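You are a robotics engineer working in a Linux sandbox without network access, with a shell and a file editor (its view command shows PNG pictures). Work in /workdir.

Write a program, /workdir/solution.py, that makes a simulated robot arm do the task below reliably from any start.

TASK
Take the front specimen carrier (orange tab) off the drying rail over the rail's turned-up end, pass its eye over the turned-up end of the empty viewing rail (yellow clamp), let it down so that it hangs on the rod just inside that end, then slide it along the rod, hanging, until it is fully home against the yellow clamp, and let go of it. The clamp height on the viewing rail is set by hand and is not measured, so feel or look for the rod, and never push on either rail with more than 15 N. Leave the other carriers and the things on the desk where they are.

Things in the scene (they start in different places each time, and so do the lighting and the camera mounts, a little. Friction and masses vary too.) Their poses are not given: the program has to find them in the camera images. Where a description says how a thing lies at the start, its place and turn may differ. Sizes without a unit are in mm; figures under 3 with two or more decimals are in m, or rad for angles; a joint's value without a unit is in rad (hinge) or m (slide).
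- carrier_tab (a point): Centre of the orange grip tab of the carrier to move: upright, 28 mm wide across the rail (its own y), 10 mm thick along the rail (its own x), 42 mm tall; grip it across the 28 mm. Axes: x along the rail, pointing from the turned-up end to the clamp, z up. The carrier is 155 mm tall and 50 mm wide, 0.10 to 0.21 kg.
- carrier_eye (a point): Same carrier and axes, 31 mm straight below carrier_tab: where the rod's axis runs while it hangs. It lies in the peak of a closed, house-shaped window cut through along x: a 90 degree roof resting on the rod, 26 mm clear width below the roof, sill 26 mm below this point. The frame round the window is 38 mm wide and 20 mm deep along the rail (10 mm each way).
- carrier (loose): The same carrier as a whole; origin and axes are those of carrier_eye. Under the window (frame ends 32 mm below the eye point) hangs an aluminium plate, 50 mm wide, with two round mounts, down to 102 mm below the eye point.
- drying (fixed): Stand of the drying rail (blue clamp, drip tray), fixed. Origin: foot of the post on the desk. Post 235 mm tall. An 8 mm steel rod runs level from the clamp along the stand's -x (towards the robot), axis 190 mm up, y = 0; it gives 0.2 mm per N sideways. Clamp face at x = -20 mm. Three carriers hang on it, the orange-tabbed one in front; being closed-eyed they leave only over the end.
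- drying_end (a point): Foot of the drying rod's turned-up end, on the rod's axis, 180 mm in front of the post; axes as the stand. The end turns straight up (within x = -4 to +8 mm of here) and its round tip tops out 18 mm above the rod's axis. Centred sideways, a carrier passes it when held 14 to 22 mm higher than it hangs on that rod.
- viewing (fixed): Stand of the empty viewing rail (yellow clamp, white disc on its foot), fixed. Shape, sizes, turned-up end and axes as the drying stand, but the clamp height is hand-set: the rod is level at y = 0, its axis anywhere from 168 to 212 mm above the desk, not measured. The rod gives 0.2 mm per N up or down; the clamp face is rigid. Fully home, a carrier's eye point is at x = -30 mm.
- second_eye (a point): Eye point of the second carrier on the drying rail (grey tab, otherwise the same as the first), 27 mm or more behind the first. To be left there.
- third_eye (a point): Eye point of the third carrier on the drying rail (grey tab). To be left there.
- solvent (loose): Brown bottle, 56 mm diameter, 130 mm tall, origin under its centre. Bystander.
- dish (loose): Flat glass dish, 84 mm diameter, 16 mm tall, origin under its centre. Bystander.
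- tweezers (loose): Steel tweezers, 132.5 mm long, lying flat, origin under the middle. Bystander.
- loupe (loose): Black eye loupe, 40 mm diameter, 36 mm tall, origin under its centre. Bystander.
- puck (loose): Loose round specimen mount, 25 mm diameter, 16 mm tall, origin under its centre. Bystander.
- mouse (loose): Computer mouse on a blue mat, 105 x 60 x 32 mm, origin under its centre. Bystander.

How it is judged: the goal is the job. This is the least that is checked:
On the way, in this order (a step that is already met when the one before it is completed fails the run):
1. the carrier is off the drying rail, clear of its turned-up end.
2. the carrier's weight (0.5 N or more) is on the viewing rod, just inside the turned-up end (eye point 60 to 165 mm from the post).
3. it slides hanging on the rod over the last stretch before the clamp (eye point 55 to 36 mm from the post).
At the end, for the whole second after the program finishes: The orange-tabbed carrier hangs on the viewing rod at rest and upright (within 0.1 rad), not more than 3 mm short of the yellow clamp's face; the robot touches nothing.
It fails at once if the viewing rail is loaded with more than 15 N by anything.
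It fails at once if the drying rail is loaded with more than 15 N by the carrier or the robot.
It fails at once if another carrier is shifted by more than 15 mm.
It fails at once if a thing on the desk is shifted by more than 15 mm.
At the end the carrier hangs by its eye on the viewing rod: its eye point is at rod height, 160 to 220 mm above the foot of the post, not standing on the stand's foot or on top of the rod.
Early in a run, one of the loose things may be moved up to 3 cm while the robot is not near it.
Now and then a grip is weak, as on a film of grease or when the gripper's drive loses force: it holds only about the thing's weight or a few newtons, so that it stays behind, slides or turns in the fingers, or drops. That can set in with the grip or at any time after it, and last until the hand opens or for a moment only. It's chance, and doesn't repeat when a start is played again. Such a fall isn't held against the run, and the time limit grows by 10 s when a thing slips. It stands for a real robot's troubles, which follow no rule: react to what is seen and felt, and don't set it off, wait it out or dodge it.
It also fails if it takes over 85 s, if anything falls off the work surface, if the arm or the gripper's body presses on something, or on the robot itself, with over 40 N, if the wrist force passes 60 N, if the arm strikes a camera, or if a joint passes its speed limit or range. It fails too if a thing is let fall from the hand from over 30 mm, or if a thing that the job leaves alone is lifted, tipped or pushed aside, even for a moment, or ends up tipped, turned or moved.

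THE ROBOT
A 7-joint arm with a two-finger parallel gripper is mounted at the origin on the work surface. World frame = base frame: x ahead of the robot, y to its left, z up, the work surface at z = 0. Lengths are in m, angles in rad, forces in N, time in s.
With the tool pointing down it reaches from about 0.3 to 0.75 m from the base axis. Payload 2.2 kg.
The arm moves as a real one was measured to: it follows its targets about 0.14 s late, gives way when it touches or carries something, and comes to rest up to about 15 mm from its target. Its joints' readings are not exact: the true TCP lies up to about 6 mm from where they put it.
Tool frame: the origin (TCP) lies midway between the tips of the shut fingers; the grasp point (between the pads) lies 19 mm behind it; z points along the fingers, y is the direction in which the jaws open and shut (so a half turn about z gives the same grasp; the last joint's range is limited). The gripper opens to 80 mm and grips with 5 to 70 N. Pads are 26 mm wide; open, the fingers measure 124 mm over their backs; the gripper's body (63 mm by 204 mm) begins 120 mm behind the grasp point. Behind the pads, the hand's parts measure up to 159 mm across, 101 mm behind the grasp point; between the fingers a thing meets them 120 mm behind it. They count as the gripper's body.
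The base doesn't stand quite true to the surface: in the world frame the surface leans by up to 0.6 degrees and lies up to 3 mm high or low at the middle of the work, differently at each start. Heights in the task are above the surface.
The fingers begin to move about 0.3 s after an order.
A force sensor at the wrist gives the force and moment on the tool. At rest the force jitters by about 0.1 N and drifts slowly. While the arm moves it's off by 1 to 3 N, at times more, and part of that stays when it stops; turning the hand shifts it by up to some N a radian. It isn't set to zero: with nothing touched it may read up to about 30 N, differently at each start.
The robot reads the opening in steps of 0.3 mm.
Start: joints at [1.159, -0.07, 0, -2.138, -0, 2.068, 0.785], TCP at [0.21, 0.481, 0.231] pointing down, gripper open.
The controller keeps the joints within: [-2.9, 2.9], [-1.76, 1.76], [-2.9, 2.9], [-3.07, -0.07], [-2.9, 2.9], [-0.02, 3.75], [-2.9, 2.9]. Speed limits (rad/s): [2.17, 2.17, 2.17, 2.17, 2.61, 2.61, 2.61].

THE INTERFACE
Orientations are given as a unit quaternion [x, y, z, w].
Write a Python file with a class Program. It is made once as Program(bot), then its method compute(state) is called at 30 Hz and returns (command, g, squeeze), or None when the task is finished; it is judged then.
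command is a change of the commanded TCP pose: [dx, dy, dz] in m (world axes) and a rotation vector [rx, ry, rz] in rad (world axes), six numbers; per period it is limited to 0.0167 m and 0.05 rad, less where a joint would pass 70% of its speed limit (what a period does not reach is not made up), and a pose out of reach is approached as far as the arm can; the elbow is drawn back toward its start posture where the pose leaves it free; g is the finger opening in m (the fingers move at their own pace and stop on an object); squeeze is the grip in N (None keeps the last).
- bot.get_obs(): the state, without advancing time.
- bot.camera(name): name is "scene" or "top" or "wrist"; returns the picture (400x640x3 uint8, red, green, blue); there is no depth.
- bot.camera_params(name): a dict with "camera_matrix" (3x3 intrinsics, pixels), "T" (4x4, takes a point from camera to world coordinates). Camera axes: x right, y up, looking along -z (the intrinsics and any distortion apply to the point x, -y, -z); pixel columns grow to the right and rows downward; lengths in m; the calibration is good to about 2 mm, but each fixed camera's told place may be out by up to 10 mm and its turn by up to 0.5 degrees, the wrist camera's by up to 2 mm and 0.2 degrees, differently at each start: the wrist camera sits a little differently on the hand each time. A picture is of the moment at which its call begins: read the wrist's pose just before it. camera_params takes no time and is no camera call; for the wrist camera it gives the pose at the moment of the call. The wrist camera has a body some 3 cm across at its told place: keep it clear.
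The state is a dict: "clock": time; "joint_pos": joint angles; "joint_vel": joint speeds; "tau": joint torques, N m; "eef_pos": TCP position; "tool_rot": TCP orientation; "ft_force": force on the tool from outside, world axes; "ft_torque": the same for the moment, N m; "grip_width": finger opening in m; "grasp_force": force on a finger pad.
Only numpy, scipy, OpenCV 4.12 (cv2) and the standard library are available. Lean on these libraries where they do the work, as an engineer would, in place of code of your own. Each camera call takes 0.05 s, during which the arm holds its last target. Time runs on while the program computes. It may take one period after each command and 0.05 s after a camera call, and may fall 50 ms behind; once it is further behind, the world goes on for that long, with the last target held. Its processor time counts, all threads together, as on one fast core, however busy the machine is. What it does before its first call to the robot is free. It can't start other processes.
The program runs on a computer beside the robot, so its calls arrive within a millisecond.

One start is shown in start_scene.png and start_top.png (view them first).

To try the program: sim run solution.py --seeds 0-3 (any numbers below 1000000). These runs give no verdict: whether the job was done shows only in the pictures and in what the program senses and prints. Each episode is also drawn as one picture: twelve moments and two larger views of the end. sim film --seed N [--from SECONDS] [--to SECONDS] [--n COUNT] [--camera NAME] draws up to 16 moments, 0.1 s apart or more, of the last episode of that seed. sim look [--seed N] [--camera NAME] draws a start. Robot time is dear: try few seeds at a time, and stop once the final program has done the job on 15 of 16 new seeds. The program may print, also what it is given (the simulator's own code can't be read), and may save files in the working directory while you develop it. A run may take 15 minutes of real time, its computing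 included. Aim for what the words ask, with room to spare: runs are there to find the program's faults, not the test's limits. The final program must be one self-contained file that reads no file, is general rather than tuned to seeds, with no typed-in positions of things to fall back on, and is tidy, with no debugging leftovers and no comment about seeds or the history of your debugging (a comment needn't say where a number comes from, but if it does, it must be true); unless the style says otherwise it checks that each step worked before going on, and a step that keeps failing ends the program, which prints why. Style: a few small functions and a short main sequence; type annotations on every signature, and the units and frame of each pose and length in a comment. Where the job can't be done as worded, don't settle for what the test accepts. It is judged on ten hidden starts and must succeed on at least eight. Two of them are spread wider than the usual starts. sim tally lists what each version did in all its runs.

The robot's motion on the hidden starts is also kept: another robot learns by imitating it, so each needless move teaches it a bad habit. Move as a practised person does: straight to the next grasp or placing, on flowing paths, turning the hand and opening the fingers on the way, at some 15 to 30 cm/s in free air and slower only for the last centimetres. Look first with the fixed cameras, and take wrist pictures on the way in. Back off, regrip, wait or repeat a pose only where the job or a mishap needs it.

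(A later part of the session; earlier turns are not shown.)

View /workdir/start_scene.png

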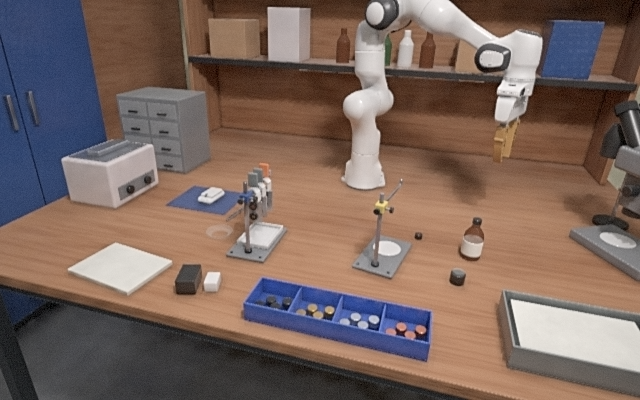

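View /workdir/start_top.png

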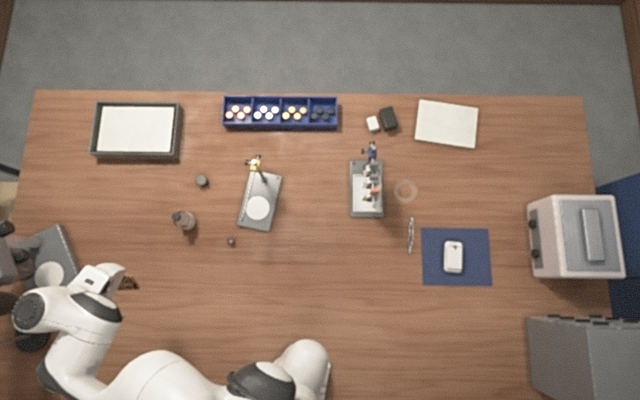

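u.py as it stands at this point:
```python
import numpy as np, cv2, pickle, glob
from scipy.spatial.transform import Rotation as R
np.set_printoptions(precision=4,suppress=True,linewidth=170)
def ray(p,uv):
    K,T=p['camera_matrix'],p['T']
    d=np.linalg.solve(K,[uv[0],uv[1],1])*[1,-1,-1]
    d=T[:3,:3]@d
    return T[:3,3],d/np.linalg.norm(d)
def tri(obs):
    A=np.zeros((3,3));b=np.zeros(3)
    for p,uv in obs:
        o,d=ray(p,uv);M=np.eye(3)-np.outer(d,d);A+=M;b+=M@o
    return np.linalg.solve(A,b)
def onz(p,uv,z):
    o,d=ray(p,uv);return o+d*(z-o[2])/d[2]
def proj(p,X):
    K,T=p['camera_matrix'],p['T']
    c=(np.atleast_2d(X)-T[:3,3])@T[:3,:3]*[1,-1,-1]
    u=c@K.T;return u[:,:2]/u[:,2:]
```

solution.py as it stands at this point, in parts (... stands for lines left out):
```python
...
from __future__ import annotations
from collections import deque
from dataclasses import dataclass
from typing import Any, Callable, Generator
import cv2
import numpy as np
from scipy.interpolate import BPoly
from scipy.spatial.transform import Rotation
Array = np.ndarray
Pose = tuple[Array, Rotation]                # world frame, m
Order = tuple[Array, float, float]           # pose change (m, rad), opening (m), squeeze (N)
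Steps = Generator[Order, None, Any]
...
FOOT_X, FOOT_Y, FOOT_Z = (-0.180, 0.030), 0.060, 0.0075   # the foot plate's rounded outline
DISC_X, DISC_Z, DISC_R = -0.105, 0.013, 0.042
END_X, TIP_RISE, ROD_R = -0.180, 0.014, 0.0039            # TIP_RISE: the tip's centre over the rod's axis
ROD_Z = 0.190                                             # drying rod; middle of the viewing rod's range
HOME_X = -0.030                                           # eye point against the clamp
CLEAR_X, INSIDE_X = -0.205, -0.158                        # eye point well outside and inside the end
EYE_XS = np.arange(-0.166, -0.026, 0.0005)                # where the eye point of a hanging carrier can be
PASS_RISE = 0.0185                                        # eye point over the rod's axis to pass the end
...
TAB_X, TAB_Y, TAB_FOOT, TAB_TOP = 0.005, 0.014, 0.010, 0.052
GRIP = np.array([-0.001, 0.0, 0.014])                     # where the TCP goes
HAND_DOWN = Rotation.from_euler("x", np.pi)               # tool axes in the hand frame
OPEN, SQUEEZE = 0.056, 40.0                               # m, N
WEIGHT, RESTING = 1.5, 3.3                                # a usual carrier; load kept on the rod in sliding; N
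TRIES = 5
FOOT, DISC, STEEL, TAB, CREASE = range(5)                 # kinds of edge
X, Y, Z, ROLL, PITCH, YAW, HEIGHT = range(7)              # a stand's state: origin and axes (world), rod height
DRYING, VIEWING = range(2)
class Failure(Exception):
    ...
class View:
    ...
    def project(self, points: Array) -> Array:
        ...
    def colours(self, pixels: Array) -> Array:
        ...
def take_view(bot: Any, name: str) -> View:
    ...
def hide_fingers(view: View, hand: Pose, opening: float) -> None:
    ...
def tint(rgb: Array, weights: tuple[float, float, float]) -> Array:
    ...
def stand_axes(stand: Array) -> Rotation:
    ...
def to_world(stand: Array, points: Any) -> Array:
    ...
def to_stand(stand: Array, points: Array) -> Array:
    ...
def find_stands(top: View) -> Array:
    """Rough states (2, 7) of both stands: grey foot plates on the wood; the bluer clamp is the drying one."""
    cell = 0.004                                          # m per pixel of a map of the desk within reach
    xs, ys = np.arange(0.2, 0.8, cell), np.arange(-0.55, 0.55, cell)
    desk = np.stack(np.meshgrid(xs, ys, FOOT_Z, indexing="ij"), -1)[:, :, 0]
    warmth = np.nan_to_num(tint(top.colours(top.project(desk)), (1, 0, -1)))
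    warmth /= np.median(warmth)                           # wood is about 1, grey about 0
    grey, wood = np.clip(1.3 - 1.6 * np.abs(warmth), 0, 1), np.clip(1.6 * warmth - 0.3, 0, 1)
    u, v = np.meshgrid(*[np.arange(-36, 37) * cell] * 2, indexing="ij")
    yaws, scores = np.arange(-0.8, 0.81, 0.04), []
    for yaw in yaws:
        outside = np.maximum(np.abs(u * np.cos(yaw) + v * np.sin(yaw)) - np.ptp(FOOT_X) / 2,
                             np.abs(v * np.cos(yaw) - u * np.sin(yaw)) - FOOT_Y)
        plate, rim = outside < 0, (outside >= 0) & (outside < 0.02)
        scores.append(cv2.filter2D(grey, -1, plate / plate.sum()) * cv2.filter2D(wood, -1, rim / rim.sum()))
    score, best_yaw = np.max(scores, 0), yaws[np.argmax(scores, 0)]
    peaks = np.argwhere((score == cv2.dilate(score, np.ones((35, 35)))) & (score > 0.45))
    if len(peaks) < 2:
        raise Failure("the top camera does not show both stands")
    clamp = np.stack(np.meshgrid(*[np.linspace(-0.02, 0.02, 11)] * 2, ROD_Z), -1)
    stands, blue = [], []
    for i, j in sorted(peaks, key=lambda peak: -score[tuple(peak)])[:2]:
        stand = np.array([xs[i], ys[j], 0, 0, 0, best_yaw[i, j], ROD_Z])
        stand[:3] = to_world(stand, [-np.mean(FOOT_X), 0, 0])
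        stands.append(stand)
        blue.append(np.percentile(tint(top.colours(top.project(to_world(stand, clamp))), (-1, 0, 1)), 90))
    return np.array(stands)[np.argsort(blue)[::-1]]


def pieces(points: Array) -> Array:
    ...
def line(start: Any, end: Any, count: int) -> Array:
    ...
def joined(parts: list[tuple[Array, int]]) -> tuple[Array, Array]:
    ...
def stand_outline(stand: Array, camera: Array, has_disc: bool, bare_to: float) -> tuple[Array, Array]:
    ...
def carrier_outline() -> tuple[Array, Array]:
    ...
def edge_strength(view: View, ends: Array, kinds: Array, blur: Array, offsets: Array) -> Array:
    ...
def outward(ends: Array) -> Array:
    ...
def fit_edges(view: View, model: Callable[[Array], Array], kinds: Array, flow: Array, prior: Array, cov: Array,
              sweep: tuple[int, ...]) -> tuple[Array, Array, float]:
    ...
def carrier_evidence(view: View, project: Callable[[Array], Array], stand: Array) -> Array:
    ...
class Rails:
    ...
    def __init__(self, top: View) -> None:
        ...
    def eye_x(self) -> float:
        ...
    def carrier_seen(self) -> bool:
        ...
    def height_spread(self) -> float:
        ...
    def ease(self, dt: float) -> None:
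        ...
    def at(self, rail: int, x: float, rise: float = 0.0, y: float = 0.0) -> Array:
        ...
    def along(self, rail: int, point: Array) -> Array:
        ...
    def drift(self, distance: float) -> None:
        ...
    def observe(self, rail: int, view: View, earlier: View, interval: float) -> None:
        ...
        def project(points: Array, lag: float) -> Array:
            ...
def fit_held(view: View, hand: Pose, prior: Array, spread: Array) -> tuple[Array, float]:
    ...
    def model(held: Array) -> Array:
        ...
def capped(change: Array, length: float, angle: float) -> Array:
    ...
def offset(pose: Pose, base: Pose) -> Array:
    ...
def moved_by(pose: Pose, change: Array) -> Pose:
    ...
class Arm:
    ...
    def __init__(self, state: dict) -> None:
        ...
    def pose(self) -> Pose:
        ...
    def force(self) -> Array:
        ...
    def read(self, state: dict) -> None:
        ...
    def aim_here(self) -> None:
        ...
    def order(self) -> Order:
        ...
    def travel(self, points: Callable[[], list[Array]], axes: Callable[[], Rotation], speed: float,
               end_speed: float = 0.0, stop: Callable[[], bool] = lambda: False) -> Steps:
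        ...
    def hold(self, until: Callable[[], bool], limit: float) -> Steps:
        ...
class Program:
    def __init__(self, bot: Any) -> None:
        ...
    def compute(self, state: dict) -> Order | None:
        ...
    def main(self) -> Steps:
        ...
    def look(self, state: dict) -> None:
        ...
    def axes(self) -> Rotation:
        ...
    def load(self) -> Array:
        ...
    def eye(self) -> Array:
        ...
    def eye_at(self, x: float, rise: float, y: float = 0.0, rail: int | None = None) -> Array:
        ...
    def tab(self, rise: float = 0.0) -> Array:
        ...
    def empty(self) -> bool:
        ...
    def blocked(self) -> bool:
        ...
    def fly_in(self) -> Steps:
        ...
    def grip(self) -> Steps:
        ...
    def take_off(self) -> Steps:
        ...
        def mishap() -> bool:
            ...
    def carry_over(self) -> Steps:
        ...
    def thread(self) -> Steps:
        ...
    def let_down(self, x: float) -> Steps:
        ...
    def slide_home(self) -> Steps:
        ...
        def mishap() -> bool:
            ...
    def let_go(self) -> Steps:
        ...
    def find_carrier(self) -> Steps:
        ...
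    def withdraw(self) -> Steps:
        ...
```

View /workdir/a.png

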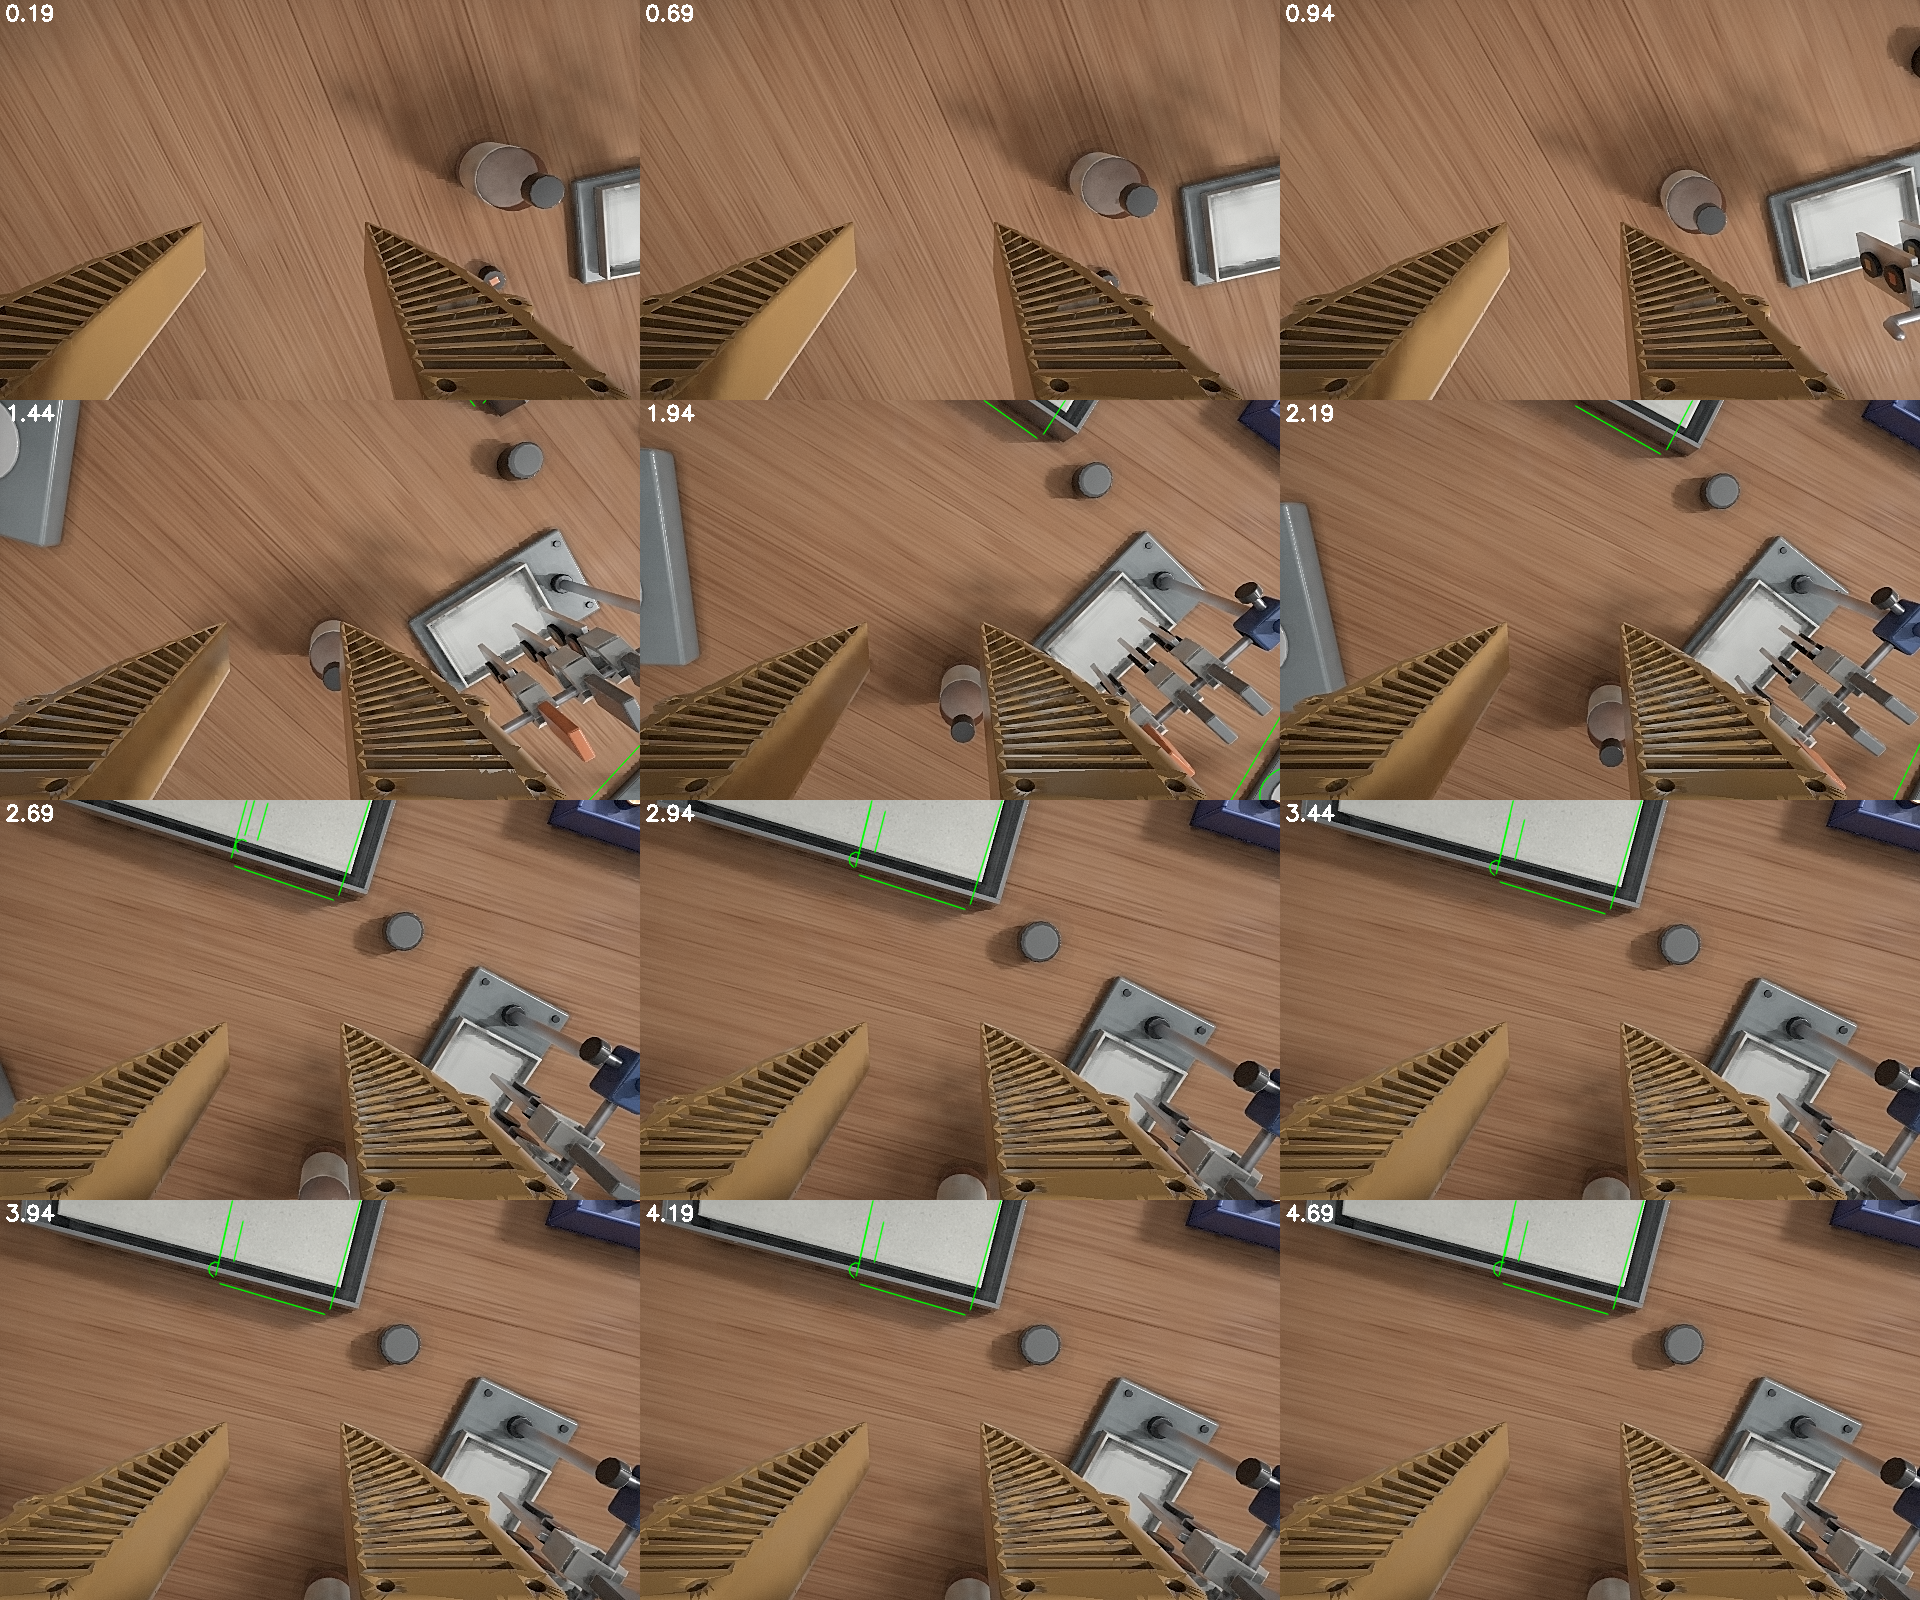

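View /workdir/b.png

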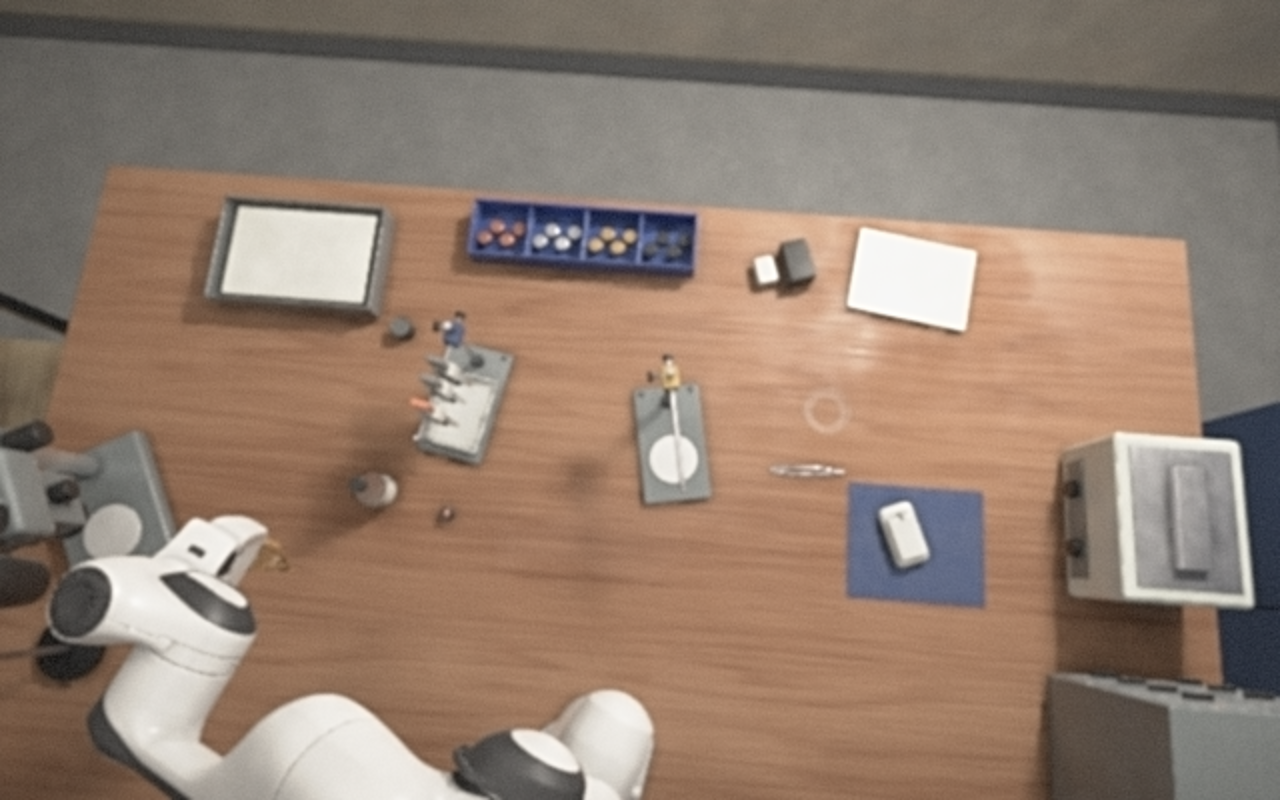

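```bash
cd /workdir; python3 show.py 194902 l 11 17.5 4; python3 show.py 194902 p 11 17.5 | cut -c1-10,65-; python3 - <<'E'
s=open('solution.py').read()
s=s.replace("""# m per pixel of a map of the desk within reach
    xs, ys = np.arange(0.2, 0.8, cell), np.arange(-0.55, 0.55, cell)""","""# m per pixel of a map of the desk
    xs, ys = np.arange(0.15, 0.9, cell), np.arange(-0.7, 0.7, cell)""")
s=s.replace("""    score, best_yaw = np.max(scores, 0), yaws[np.argmax(scores, 0)]
""","""    in_reach = np.abs(np.hypot(desk[..., 0], desk[..., 1]) - 0.55) < 0.22
    score, best_yaw = np.max(scores, 0) * in_reach, yaws[np.argmax(scores, 0)]
""")
open('solution.py','w').write(s)
E
cat > t2.py <<'E'
from u import *
src=open('solution.py').read().replace("    if len(peaks) < 2:","    print(sorted(np.round(score[(score == cv2.dilate(score, np.ones((35, 35))))&(score>.2)],2).tolist())[::-1],end=' ')\n    if len(peaks) < 2:").replace("    return np.array(stands)[np","    print(np.round(blue,2),end=' ')\n    return np.array(stands)[np")
import types,sys,time;S=types.ModuleType('S');sys.modules['S']=S;exec(src,S.__dict__)
T=[pickle.load(open(f,'rb'))['top'] for f in sorted(glob.glob('d/p*.pkl'))]+[(p['p'],p['im']) for p in (pickle.load(open(f,'rb'))[1][0] for f in sorted(glob.glob('r/*.pkl')))]
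r=[]
for p,im in T:
    v=S.View(im.astype(np.float32),p['camera_matrix'],p['T']);t=time.process_time();q=S.find_stands(v);print(q[:,[0,1,5]].ravel().round(2),'%.2f'%(time.process_time()-t))
    xs,ys=np.arange(.75,.25,-.002),np.arange(.5,-.4,-.002);g=np.stack(np.meshgrid(xs,ys,.09,indexing='ij'),-1)[:,:,0];o=np.nan_to_num(v.colours(v.project(g))).astype(np.uint8).copy()
    sd=.07*np.sign(S.to_stand(q[0],q[1,:3])[1])
    P=np.array([S.to_world(q[k],[x,y,0]) for k,x,y in((0,-.205,0),(0,-.24,0),(0,-.24,sd),(1,-.235,-1.5*sd),(1,-.245,0),(1,-.235,0),(1,-.21,0))])
    c=S.BPoly(P[:,None],[0,1])(np.linspace(0,1,30));cv2.polylines(o,[np.c_[(.5-c[:,1])/.002,(.75-c[:,0])/.002].astype(np.int32)],False,(0,255,0));r.append(cv2.resize(o,None,fx=.85,fy=.85))
r+=[r[0]*0]*(-len(r)%5)
cv2.imwrite('a.png',np.vstack([np.hstack(r[i:i+5]) for i in range(0,len(r),5)])[...,::-1])
E
OMP_NUM_THREADS=1 python3 t2.py
```

View /workdir/a.png

```text
11.16 [-144.6   -0.1    0.7] e [  -1.4    0.1   -0.4] push [   3.1   -1.6   -2.3] F [  -0.1    0.4    0.5] 24.7 40 let_down travel 
11.29 [-143.9   -0.1   -0.0] e [  -2.1    0.1   -2.5] push [   0.4   -1.0   -7.3] F [  -0.2    0.5    1.7] 24.7 40 let_down travel 
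11.47 [-143.6    0.3   -1.3] e [   0.5   -0.0    0.0] push [  21.9   -1.0   -2.5] F [  -1.1    0.8    3.9] 24.7 40 slide_home travel 
11.66 [-132.4    0.7    0.1] e [   3.9   -0.0    0.0] push [  30.9   -1.3   -4.2] F [  -1.4   -0.0    2.3] 24.7 40 slide_home travel 
11.79 [-117.2    0.7   -1.2] e [   1.8   -0.0    0.0] push [  27.7   -1.2   -3.5] F [  -0.9    0.3    2.8] 24.7 40 slide_home travel 
11.97 [ -97.6    0.9   -0.9] e [   0.0   -0.0    0.0] push [  26.7   -1.3   -3.1] F [  -1.8    0.0    4.4] 24.7 40 slide_home travel 
12.16 [ -79.3    1.0   -0.1] e [   0.3   -0.0    0.0] push [  25.6   -1.4   -3.5] F [  -1.5    0.2    3.6] 24.7 40 slide_home travel 
12.29 [ -66.3    1.1   -0.4] e [   0.8   -0.0    0.0] push [  28.3   -1.3   -2.8] F [  -1.6    0.3    4.5] 24.7 40 slide_home travel 
12.47 [ -47.9    1.3   -0.2] e [  -0.5    0.0   -0.0] push [  19.4   -1.2   -2.3] F [  -0.9    0.4    4.3] 24.7 40 slide_home travel 
12.66 [ -36.0    1.4    0.1] e [  -1.2    0.0   -0.0] push [   9.1   -1.0   -1.5] F [  -1.3    0.5    4.8] 24.7 40 slide_home travel 
12.79 [ -32.6    1.4    0.1] e [  -0.8    0.0   -0.0] push [   9.3   -0.6   -0.9] F [  -1.2    1.0    4.3] 24.7 40 slide_home travel 
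12.97 [ -29.9    1.5    0.3] e [   0.4   -0.0    0.0] push [  11.5    0.1   -0.9] F [  -1.3    0.8    3.4] 24.7 40 slide_home travel 
13.16 [ -30.3    1.4   14.3] e [   0.0    0.0    0.0] push [   1.1    0.0    4.8] F [  -3.3    0.2    3.9] 24.7 40 let_go hold SLIP
13.29 [ -30.6    1.5   14.4] e [   0.4   -0.1   -0.1] push [   0.9   -0.2    5.1] F [  -2.4   -0.6    3.1] 24.7 40 let_go hold SLIP
13.47 [ -30.7    1.5   14.3] e [   0.4   -0.1   -0.0] push [   1.4   -0.3    5.2] F [  -2.0   -0.8    3.0] 25.3 28 let_go hold SLIP
13.66 [ -30.3    3.3   14.2] e [   0.1   -1.8    0.1] push [   0.8   -5.9    5.5] F [  -0.3   -0.1    1.9] 40.3 0 let_go hold SLIP
13.79 [ -30.4    3.1   14.2] e [   0.1   -1.7    0.1] push [   1.2   -5.7    5.6] F [  -0.4    0.3    1.4] 53.1 0 find_carrier hold SLIP
13.97 [ -30.4    0.5   14.1] e [   0.2   -0.3    0.2] push [   1.6   -3.9    5.9] F [  -0.3    0.1    1.6] 55.9 0 find_carrier hold SLIP
14.16 [ -30.2    0.8   13.9] e [  -0.2   -0.7    0.2] push [  -1.0   -6.0    5.8] F [   0.0    0.0    0.0] 55.9 0 grip travel SLIP
14.29 [ -28.3   -0.3   14.4] e [  -2.8    0.2   -0.4] push [  -7.8   -3.2    4.2] F [  -0.2    0.1    0.1] 55.9 0 grip hold SLIP
14.47 [ -28.7   -1.0   13.5] e [  -2.6    0.8    0.6] push [  -8.0   -2.0    7.3] F [   0.0   -0.2    0.1] 55.9 0 grip hold SLIP
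14.66 [ -29.9   -0.2   14.4] e [  -1.3    0.0   -0.3] push [  -7.5   -3.2    4.8] F [  -0.0    0.0    1.5] 43.5 0 grip hold SLIP
14.79 [ -30.5   -0.3   14.6] e [  -0.7    0.1   -0.4] push [  -7.0   -2.7    4.8] F [   0.3   -0.0    1.6] 30.4 0 grip hold SLIP
15.03 [ -30.3    0.4    0.2] e [  -0.1    0.0    0.0] push [  -3.3   -3.3    3.7] F [   0.2   -0.1    1.8] 25.3 25 slide_home travel 
15.16 [ -30.6    0.5   14.6] e [  -0.1   -0.4    0.0] push [  -0.2   -1.2    4.3] F [   0.1   -0.7    2.0] 26.1 16 let_go hold SLIP
15.34 [ -30.6    0.4   14.5] e [  -0.1   -0.3    0.1] push [  -0.2   -1.1    4.5] F [  -0.0   -0.9    2.1] 26.1 16 let_go hold SLIP
15.53 [ -30.4    1.6   14.5] e [  -0.3   -1.5    0.1] push [  -0.9   -5.1    4.7] F [   0.0   -0.4    1.7] 38.6 0 let_go hold SLIP
15.66 [ -30.4    1.6   14.5] e [  -0.3   -1.5    0.2] push [  -0.9   -5.3    4.9] F [  -0.1    0.1    1.3] 51.7 0 find_carrier hold SLIP
15.84 [ -30.6    0.2   14.7] e [  -0.0   -0.2    0.2] push [  -0.6   -3.6    5.1] F [   0.1   -0.2    1.4] 55.9 0 find_carrier hold SLIP
16.02 [ -30.5    0.8   14.8] e [  -0.1   -0.7    0.1] push [  -1.4   -5.5    4.1] F [   0.1    0.1    0.0] 55.9 0 grip hold SLIP
16.16 [ -30.6    0.2   14.8] e [  -0.3   -0.2   -0.5] push [  -1.6   -4.4    3.3] F [  -0.1   -0.1    0.1] 55.9 0 grip hold SLIP
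16.34 [ -30.7    0.1   14.7] e [  -0.4   -0.1   -0.7] push [  -2.0   -4.5    2.6] F [   0.1    0.1    0.2] 55.7 0 grip hold SLIP
16.52 [ -30.7    0.0   14.7] e [  -0.3    0.1   -0.7] push [  -2.3   -4.1    1.9] F [  -0.1    0.0    1.5] 40.3 0 grip hold SLIP
16.66 [ -30.8    0.0   14.7] e [  -0.3    0.1   -0.7] push [  -2.5   -4.2    1.4] F [  -0.0    0.2    1.6] 27.0 8 grip hold SLIP
16.89 [ -30.1    0.5    0.2] e [   0.4   -0.0   -0.0] push [   2.7   -4.1    0.5] F [  -0.2    0.1    1.8] 24.7 40 slide_home travel 
17.07 [ -30.0    0.6    0.1] e [   3.5   -0.0   -0.0] push [  12.3   -4.4   -0.3] F [  -0.2   -0.4    2.0] 24.7 40 slide_home travel 
17.21 [ -29.4    0.6   -0.0] e [   5.0   -0.0   -0.0] push [  18.4   -4.6   -0.5] F [  -3.0   -0.5    3.4] 24.7 40 slide_home travel 
17.39 [ -30.2    0.3   14.3] e [   0.3   -0.1    0.2] push [   0.8   -0.2    0.4] F [  -3.7   -1.1    3.4] 24.7 40 let_go hold 
cpu max [0.023, 0.024, 0.024, 0.025, 0.026]
11.11 [14,7.0] | sd 0.9 lag 11 ex -134.0 ev 4.5 [   0.7    0.1  -13.8    0.1] let_down travel
11.36 [14,7.0] | sd 0.9 lag 11 ex -134.0 ev 4.5 [   0.7    0.1  -13.8    0.1] slide_home travel
11.61 [14,7.0] | sd 0.9 lag 11 ex -134.0 ev 4.5 [   0.7    0.1  -13.8    0.1] slide_home travel
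11.86 [14,7.0] | sd 0.9 lag 11 ex -134.0 ev 4.5 [   0.7    0.1  -13.8    0.1] slide_home travel
12.11 [14,7.0] | sd 0.9 lag 11 ex -134.0 ev 4.5 [   0.7    0.1  -13.8    0.1] slide_home travel
12.36 [14,7.0] | sd 0.9 lag 11 ex -134.0 ev 4.5 [   0.7    0.1  -13.8    0.1] slide_home travel
12.61 [14,7.0] | sd 0.9 lag 11 ex -134.0 ev 4.5 [   0.7    0.1  -13.8    0.1] slide_home travel
12.86 [14,7.0] | sd 0.9 lag 11 ex -134.0 ev 4.5 [   0.7    0.1  -13.8    0.1] slide_home travel
13.11 [14,7.0] | sd 0.9 lag 11 ex -134.0 ev 4.5 [   0.0    0.0    0.0    0.0] let_go hold
13.36 [14,7.0] | sd 0.9 lag 11 ex -134.0 ev 4.5 [   0.0    0.0    0.0    0.0] let_go hold
13.61 [14,7.0] | sd 0.9 lag 11 ex -134.0 ev 4.5 [   0.0    0.0    0.0    0.0] let_go hold
13.86 [14,7.0] | sd 0.8 lag 11 ex -30.5 ev 1.5 [   0.0    0.0    0.0    0.0] find_carrier hold
14.11 [14,7.2] | sd 0.8 lag 11 ex -30.5 ev 2.6 [   0.0    0.0    0.0    0.0] grip travel
14.36 [14,7.1] | sd 0.8 lag 11 ex -30.5 ev 3.3 [   0.0    0.0    0.0    0.0] grip hold
14.61 [14,6.9] | sd 0.8 lag 11 ex -30.5 ev 3.9 [   0.0    0.0    0.0    0.0] grip hold
14.86 [14,6.9] | sd 0.8 lag 11 ex -30.5 ev 3.9 [   0.2    0.0  -14.7    0.0] slide_home travel
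14.94 [14,6.9] | sd 0.8 lag 11 ex -30.5 ev 3.9 [   0.4    0.4  -14.5  -10.1] slide_home travel
15.19 [14,6.9] | sd 0.8 lag 11 ex -30.5 ev 3.9 [   0.0    0.0    0.0    0.0] let_go hold
15.44 [14,6.9] | sd 0.8 lag 11 ex -30.5 ev 3.9 [   0.0    0.0    0.0    0.0] let_go hold
15.69 [14,6.7] | sd 0.8 lag 11 ex -30.0 ev 1.5 [   0.0    0.0    0.0    0.0] find_carrier hold
15.94 [14,6.6] | sd 0.8 lag 11 ex -30.0 ev 2.7 [   0.0    0.0    0.0    0.0] grip travel
16.19 [14,6.6] | sd 0.8 lag 11 ex -30.0 ev 3.4 [   0.0    0.0    0.0    0.0] grip hold
16.44 [14,6.6] | sd 0.8 lag 11 ex -30.0 ev 3.9 [   0.0    0.0    0.0    0.0] grip hold
16.69 [14,6.6] | sd 0.8 lag 11 ex -30.0 ev 3.9 [   0.7    0.0  -14.7    0.0] slide_home travel
16.77 [14,6.6] | sd 0.8 lag 11 ex -30.0 ev 3.9 [   0.6    0.4  -14.5  -12.0] slide_home travel
17.02 [14,6.6] | sd 0.8 lag 11 ex -30.0 ev 3.9 [   0.6    0.4  -14.5  -12.0] slide_home travel
17.27 [14,6.6] | sd 0.8 lag 11 ex -30.0 ev 3.9 [   0.0    0.0    0.0    0.0] let_go hold
[0.8999999761581421, 0.7900000214576721, 0.5899999737739563, 0.41999998688697815, 0.3400000035762787] [-0.11  0.1 ] [ 0.66  0.15 -0.2   0.66 -0.08  0.08] 0.33
[0.8999999761581421, 0.7900000214576721, 0.6100000143051147, 0.4000000059604645, 0.25999999046325684] [-0.09  0.08] [ 0.65 -0.19  0.16  0.66  0.16 -0.04] 0.32
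[0.9100000262260437, 0.8100000023841858, 0.47999998927116394, 0.3499999940395355, 0.30000001192092896] [-0.13  0.07] [ 0.61  0.03 -0.16  0.63 -0.21 -0.2 ] 0.31
[0.9100000262260437, 0.8199999928474426, 0.4699999988079071, 0.3199999928474426, 0.23000000417232513, 0.23000000417232513] [-0.08  0.09] [ 0.58  0.22  0.12  0.58 -0.11 -0.04] 0.31
[0.8899999856948853, 0.7799999713897705, 0.49000000953674316, 0.28999999165534973] [-0.07  0.08] [ 0.7  -0.12  0.    0.7   0.16 -0.12] 0.32
[0.8999999761581421, 0.800000011920929, 0.5400000214576721, 0.44999998807907104, 0.27000001072883606] [-0.1   0.08] [ 0.66  0.07 -0.16  0.64 -0.24 -0.12] 0.32
[0.8700000047683716, 0.7799999713897705, 0.5600000023841858, 0.4699999988079071, 0.44999998807907104] [-0.06  0.02] [ 0.57  0.21 -0.04  0.6  -0.05 -0.08] 0.32
[0.8999999761581421, 0.7699999809265137, 0.5, 0.2800000011920929, 0.2199999988079071] [-0.1   0.07] [ 0.64  0.19  0.12  0.67 -0.17 -0.08] 0.31
[0.8600000143051147, 0.8100000023841858, 0.5299999713897705, 0.27000001072883606, 0.2199999988079071] [-0.07  0.07] [ 0.63 -0.19 -0.12  0.64  0.1   0.12] 0.31
[0.9100000262260437, 0.7900000214576721, 0.49000000953674316, 0.4699999988079071, 0.3199999928474426, 0.2800000011920929] [-0.13  0.06] [ 0.62 -0.03  0.12  0.63  0.19  0.16] 0.31
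[0.8799999952316284, 0.7900000214576721, 0.550000011920929, 0.4000000059604645, 0.3199999928474426] [-0.11  0.06] [ 0.67  0.03 -0.16  0.64 -0.27  0.12] 0.32
[0.8899999856948853, 0.8199999928474426, 0.5, 0.3799999952316284, 0.3199999928474426] [-0.09  0.06] [ 0.59 -0.1  -0.12  0.59  0.26 -0.16] 0.31
[0.8999999761581421, 0.8199999928474426, 0.550000011920929, 0.4000000059604645, 0.3499999940395355] [-0.12  0.05] [ 0.61 -0.2  -0.12  0.64  0.05  0.08] 0.32
[0.8999999761581421, 0.800000011920929, 0.5799999833106995, 0.36000001430511475, 0.30000001192092896, 0.28999999165534973] [-0.08  0.05] [ 0.63  0.13  0.12  0.63 -0.14 -0.04] 0.31
[0.8999999761581421, 0.7799999713897705, 0.6100000143051147, 0.38999998569488525] [-0.09  0.05] [ 0.61 -0.21  0.12  0.62  0.06  0.08] 0.32
[0.8899999856948853, 0.75, 0.5400000214576721, 0.44999998807907104, 0.4099999964237213] [-0.08  0.05] [ 0.65  0.27 -0.2   0.64 -0.09 -0.08] 0.33
[0.8999999761581421, 0.8100000023841858, 0.5199999809265137, 0.3799999952316284, 0.3199999928474426] [-0.09  0.06] [ 0.57  0.25  0.08  0.6   0.   -0.16] 0.32
[0.8799999952316284, 0.7900000214576721, 0.46000000834465027, 0.3499999940395355] [-0.08  0.07] [ 0.68  0.19  0.2   0.69 -0.09  0.12] 0.32
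[0.8399999737739563, 0.800000011920929, 0.550000011920929, 0.3100000023841858, 0.27000001072883606] [-0.06  0.05] [ 0.71 -0.1   0.    0.7   0.1   0.12] 0.32
[0.8999999761581421, 0.7799999713897705, 0.47999998927116394, 0.3499999940395355, 0.3199999928474426] [-0.11  0.06] [ 0.6   0.2   0.08  0.64 -0.16 -0.08] 0.33
[0.8700000047683716, 0.7799999713897705, 0.5600000023841858, 0.4699999988079071, 0.44999998807907104] [-0.06  0.01] [ 0.57  0.21 -0.04  0.6  -0.05 -0.08] 0.32
[0.8999999761581421, 0.7900000214576721, 0.5400000214576721, 0.41999998688697815, 0.4000000059604645] [-0.11  0.06] [ 0.62  0.06  0.08  0.64 -0.19 -0.12] 0.32
[0.8600000143051147, 0.7900000214576721, 0.5600000023841858, 0.5199999809265137, 0.4000000059604645] [-0.11  0.03] [ 0.66 -0.12  0.16  0.68  0.23  0.16] 0.32
[0.8399999737739563, 0.6700000166893005, 0.5600000023841858, 0.4399999976158142, 0.25999999046325684] [-0.08 -0.  ] [ 0.68  0.24 -0.16  0.68 -0.01 -0.16] 0.32
[0.8899999856948853, 0.7799999713897705, 0.5699999928474426, 0.4000000059604645] [-0.09  0.03] [ 0.58  0.25 -0.08  0.58 -0.1  -0.04] 0.32
[0.8999999761581421, 0.8100000023841858, 0.550000011920929, 0.4000000059604645, 0.3499999940395355] [-0.12  0.06] [ 0.61 -0.2  -0.12  0.64  0.05  0.08] 0.31
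[0.8999999761581421, 0.8199999928474426, 0.6100000143051147, 0.4300000071525574] [-0.11  0.08] [ 0.69 -0.13 -0.12  0.69  0.18  0.  ] 0.31
[0.8999999761581421, 0.75, 0.6499999761581421, 0.41999998688697815, 0.3199999928474426] [-0.07  0.06] [ 0.62  0.29 -0.16  0.58 -0.07  0.2 ] 0.31
[0.8899999856948853, 0.800000011920929, 0.49000000953674316, 0.3700000047683716] [-0.09  0.06] [ 0.68 -0.21 -0.04  0.69  0.08 -0.12] 0.31
[0.9100000262260437, 0.8199999928474426, 0.5199999809265137, 0.47999998927116394, 0.47999998927116394] [-0.09  0.08] [ 0.61 -0.13  0.    0.6   0.21  0.2 ] 0.31
[0.8999999761581421, 0.7799999713897705, 0.49000000953674316, 0.4399999976158142, 0.28999999165534973] [-0.1   0.05] [ 0.68  0.15 -0.04  0.67 -0.12  0.12] 0.32
[0.8999999761581421, 0.7900000214576721, 0.6100000143051147, 0.4000000059604645, 0.25999999046325684] [-0.1   0.08] [ 0.65 -0.19  0.16  0.66  0.16 -0.04] 0.31
[0.8999999761581421, 0.75, 0.46000000834465027, 0.4000000059604645, 0.30000001192092896] [-0.08  0.08] [ 0.6   0.27 -0.16  0.6  -0.   -0.12] 0.30
[0.8899999856948853, 0.8100000023841858, 0.5899999737739563, 0.47999998927116394, 0.33000001311302185] [-0.08  0.07] [ 0.61 -0.05  0.    0.59  0.22 -0.16] 0.31
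[0.8999999761581421, 0.7599999904632568, 0.550000011920929, 0.5199999809265137, 0.4699999988079071] [-0.1   0.02] [ 0.6   0.19  0.08  0.64 -0.11  0.16] 0.31
[0.8899999856948853, 0.75, 0.5400000214576721, 0.44999998807907104, 0.4099999964237213] [-0.08  0.05] [ 0.65  0.27 -0.2   0.64 -0.09 -0.08] 0.31
```

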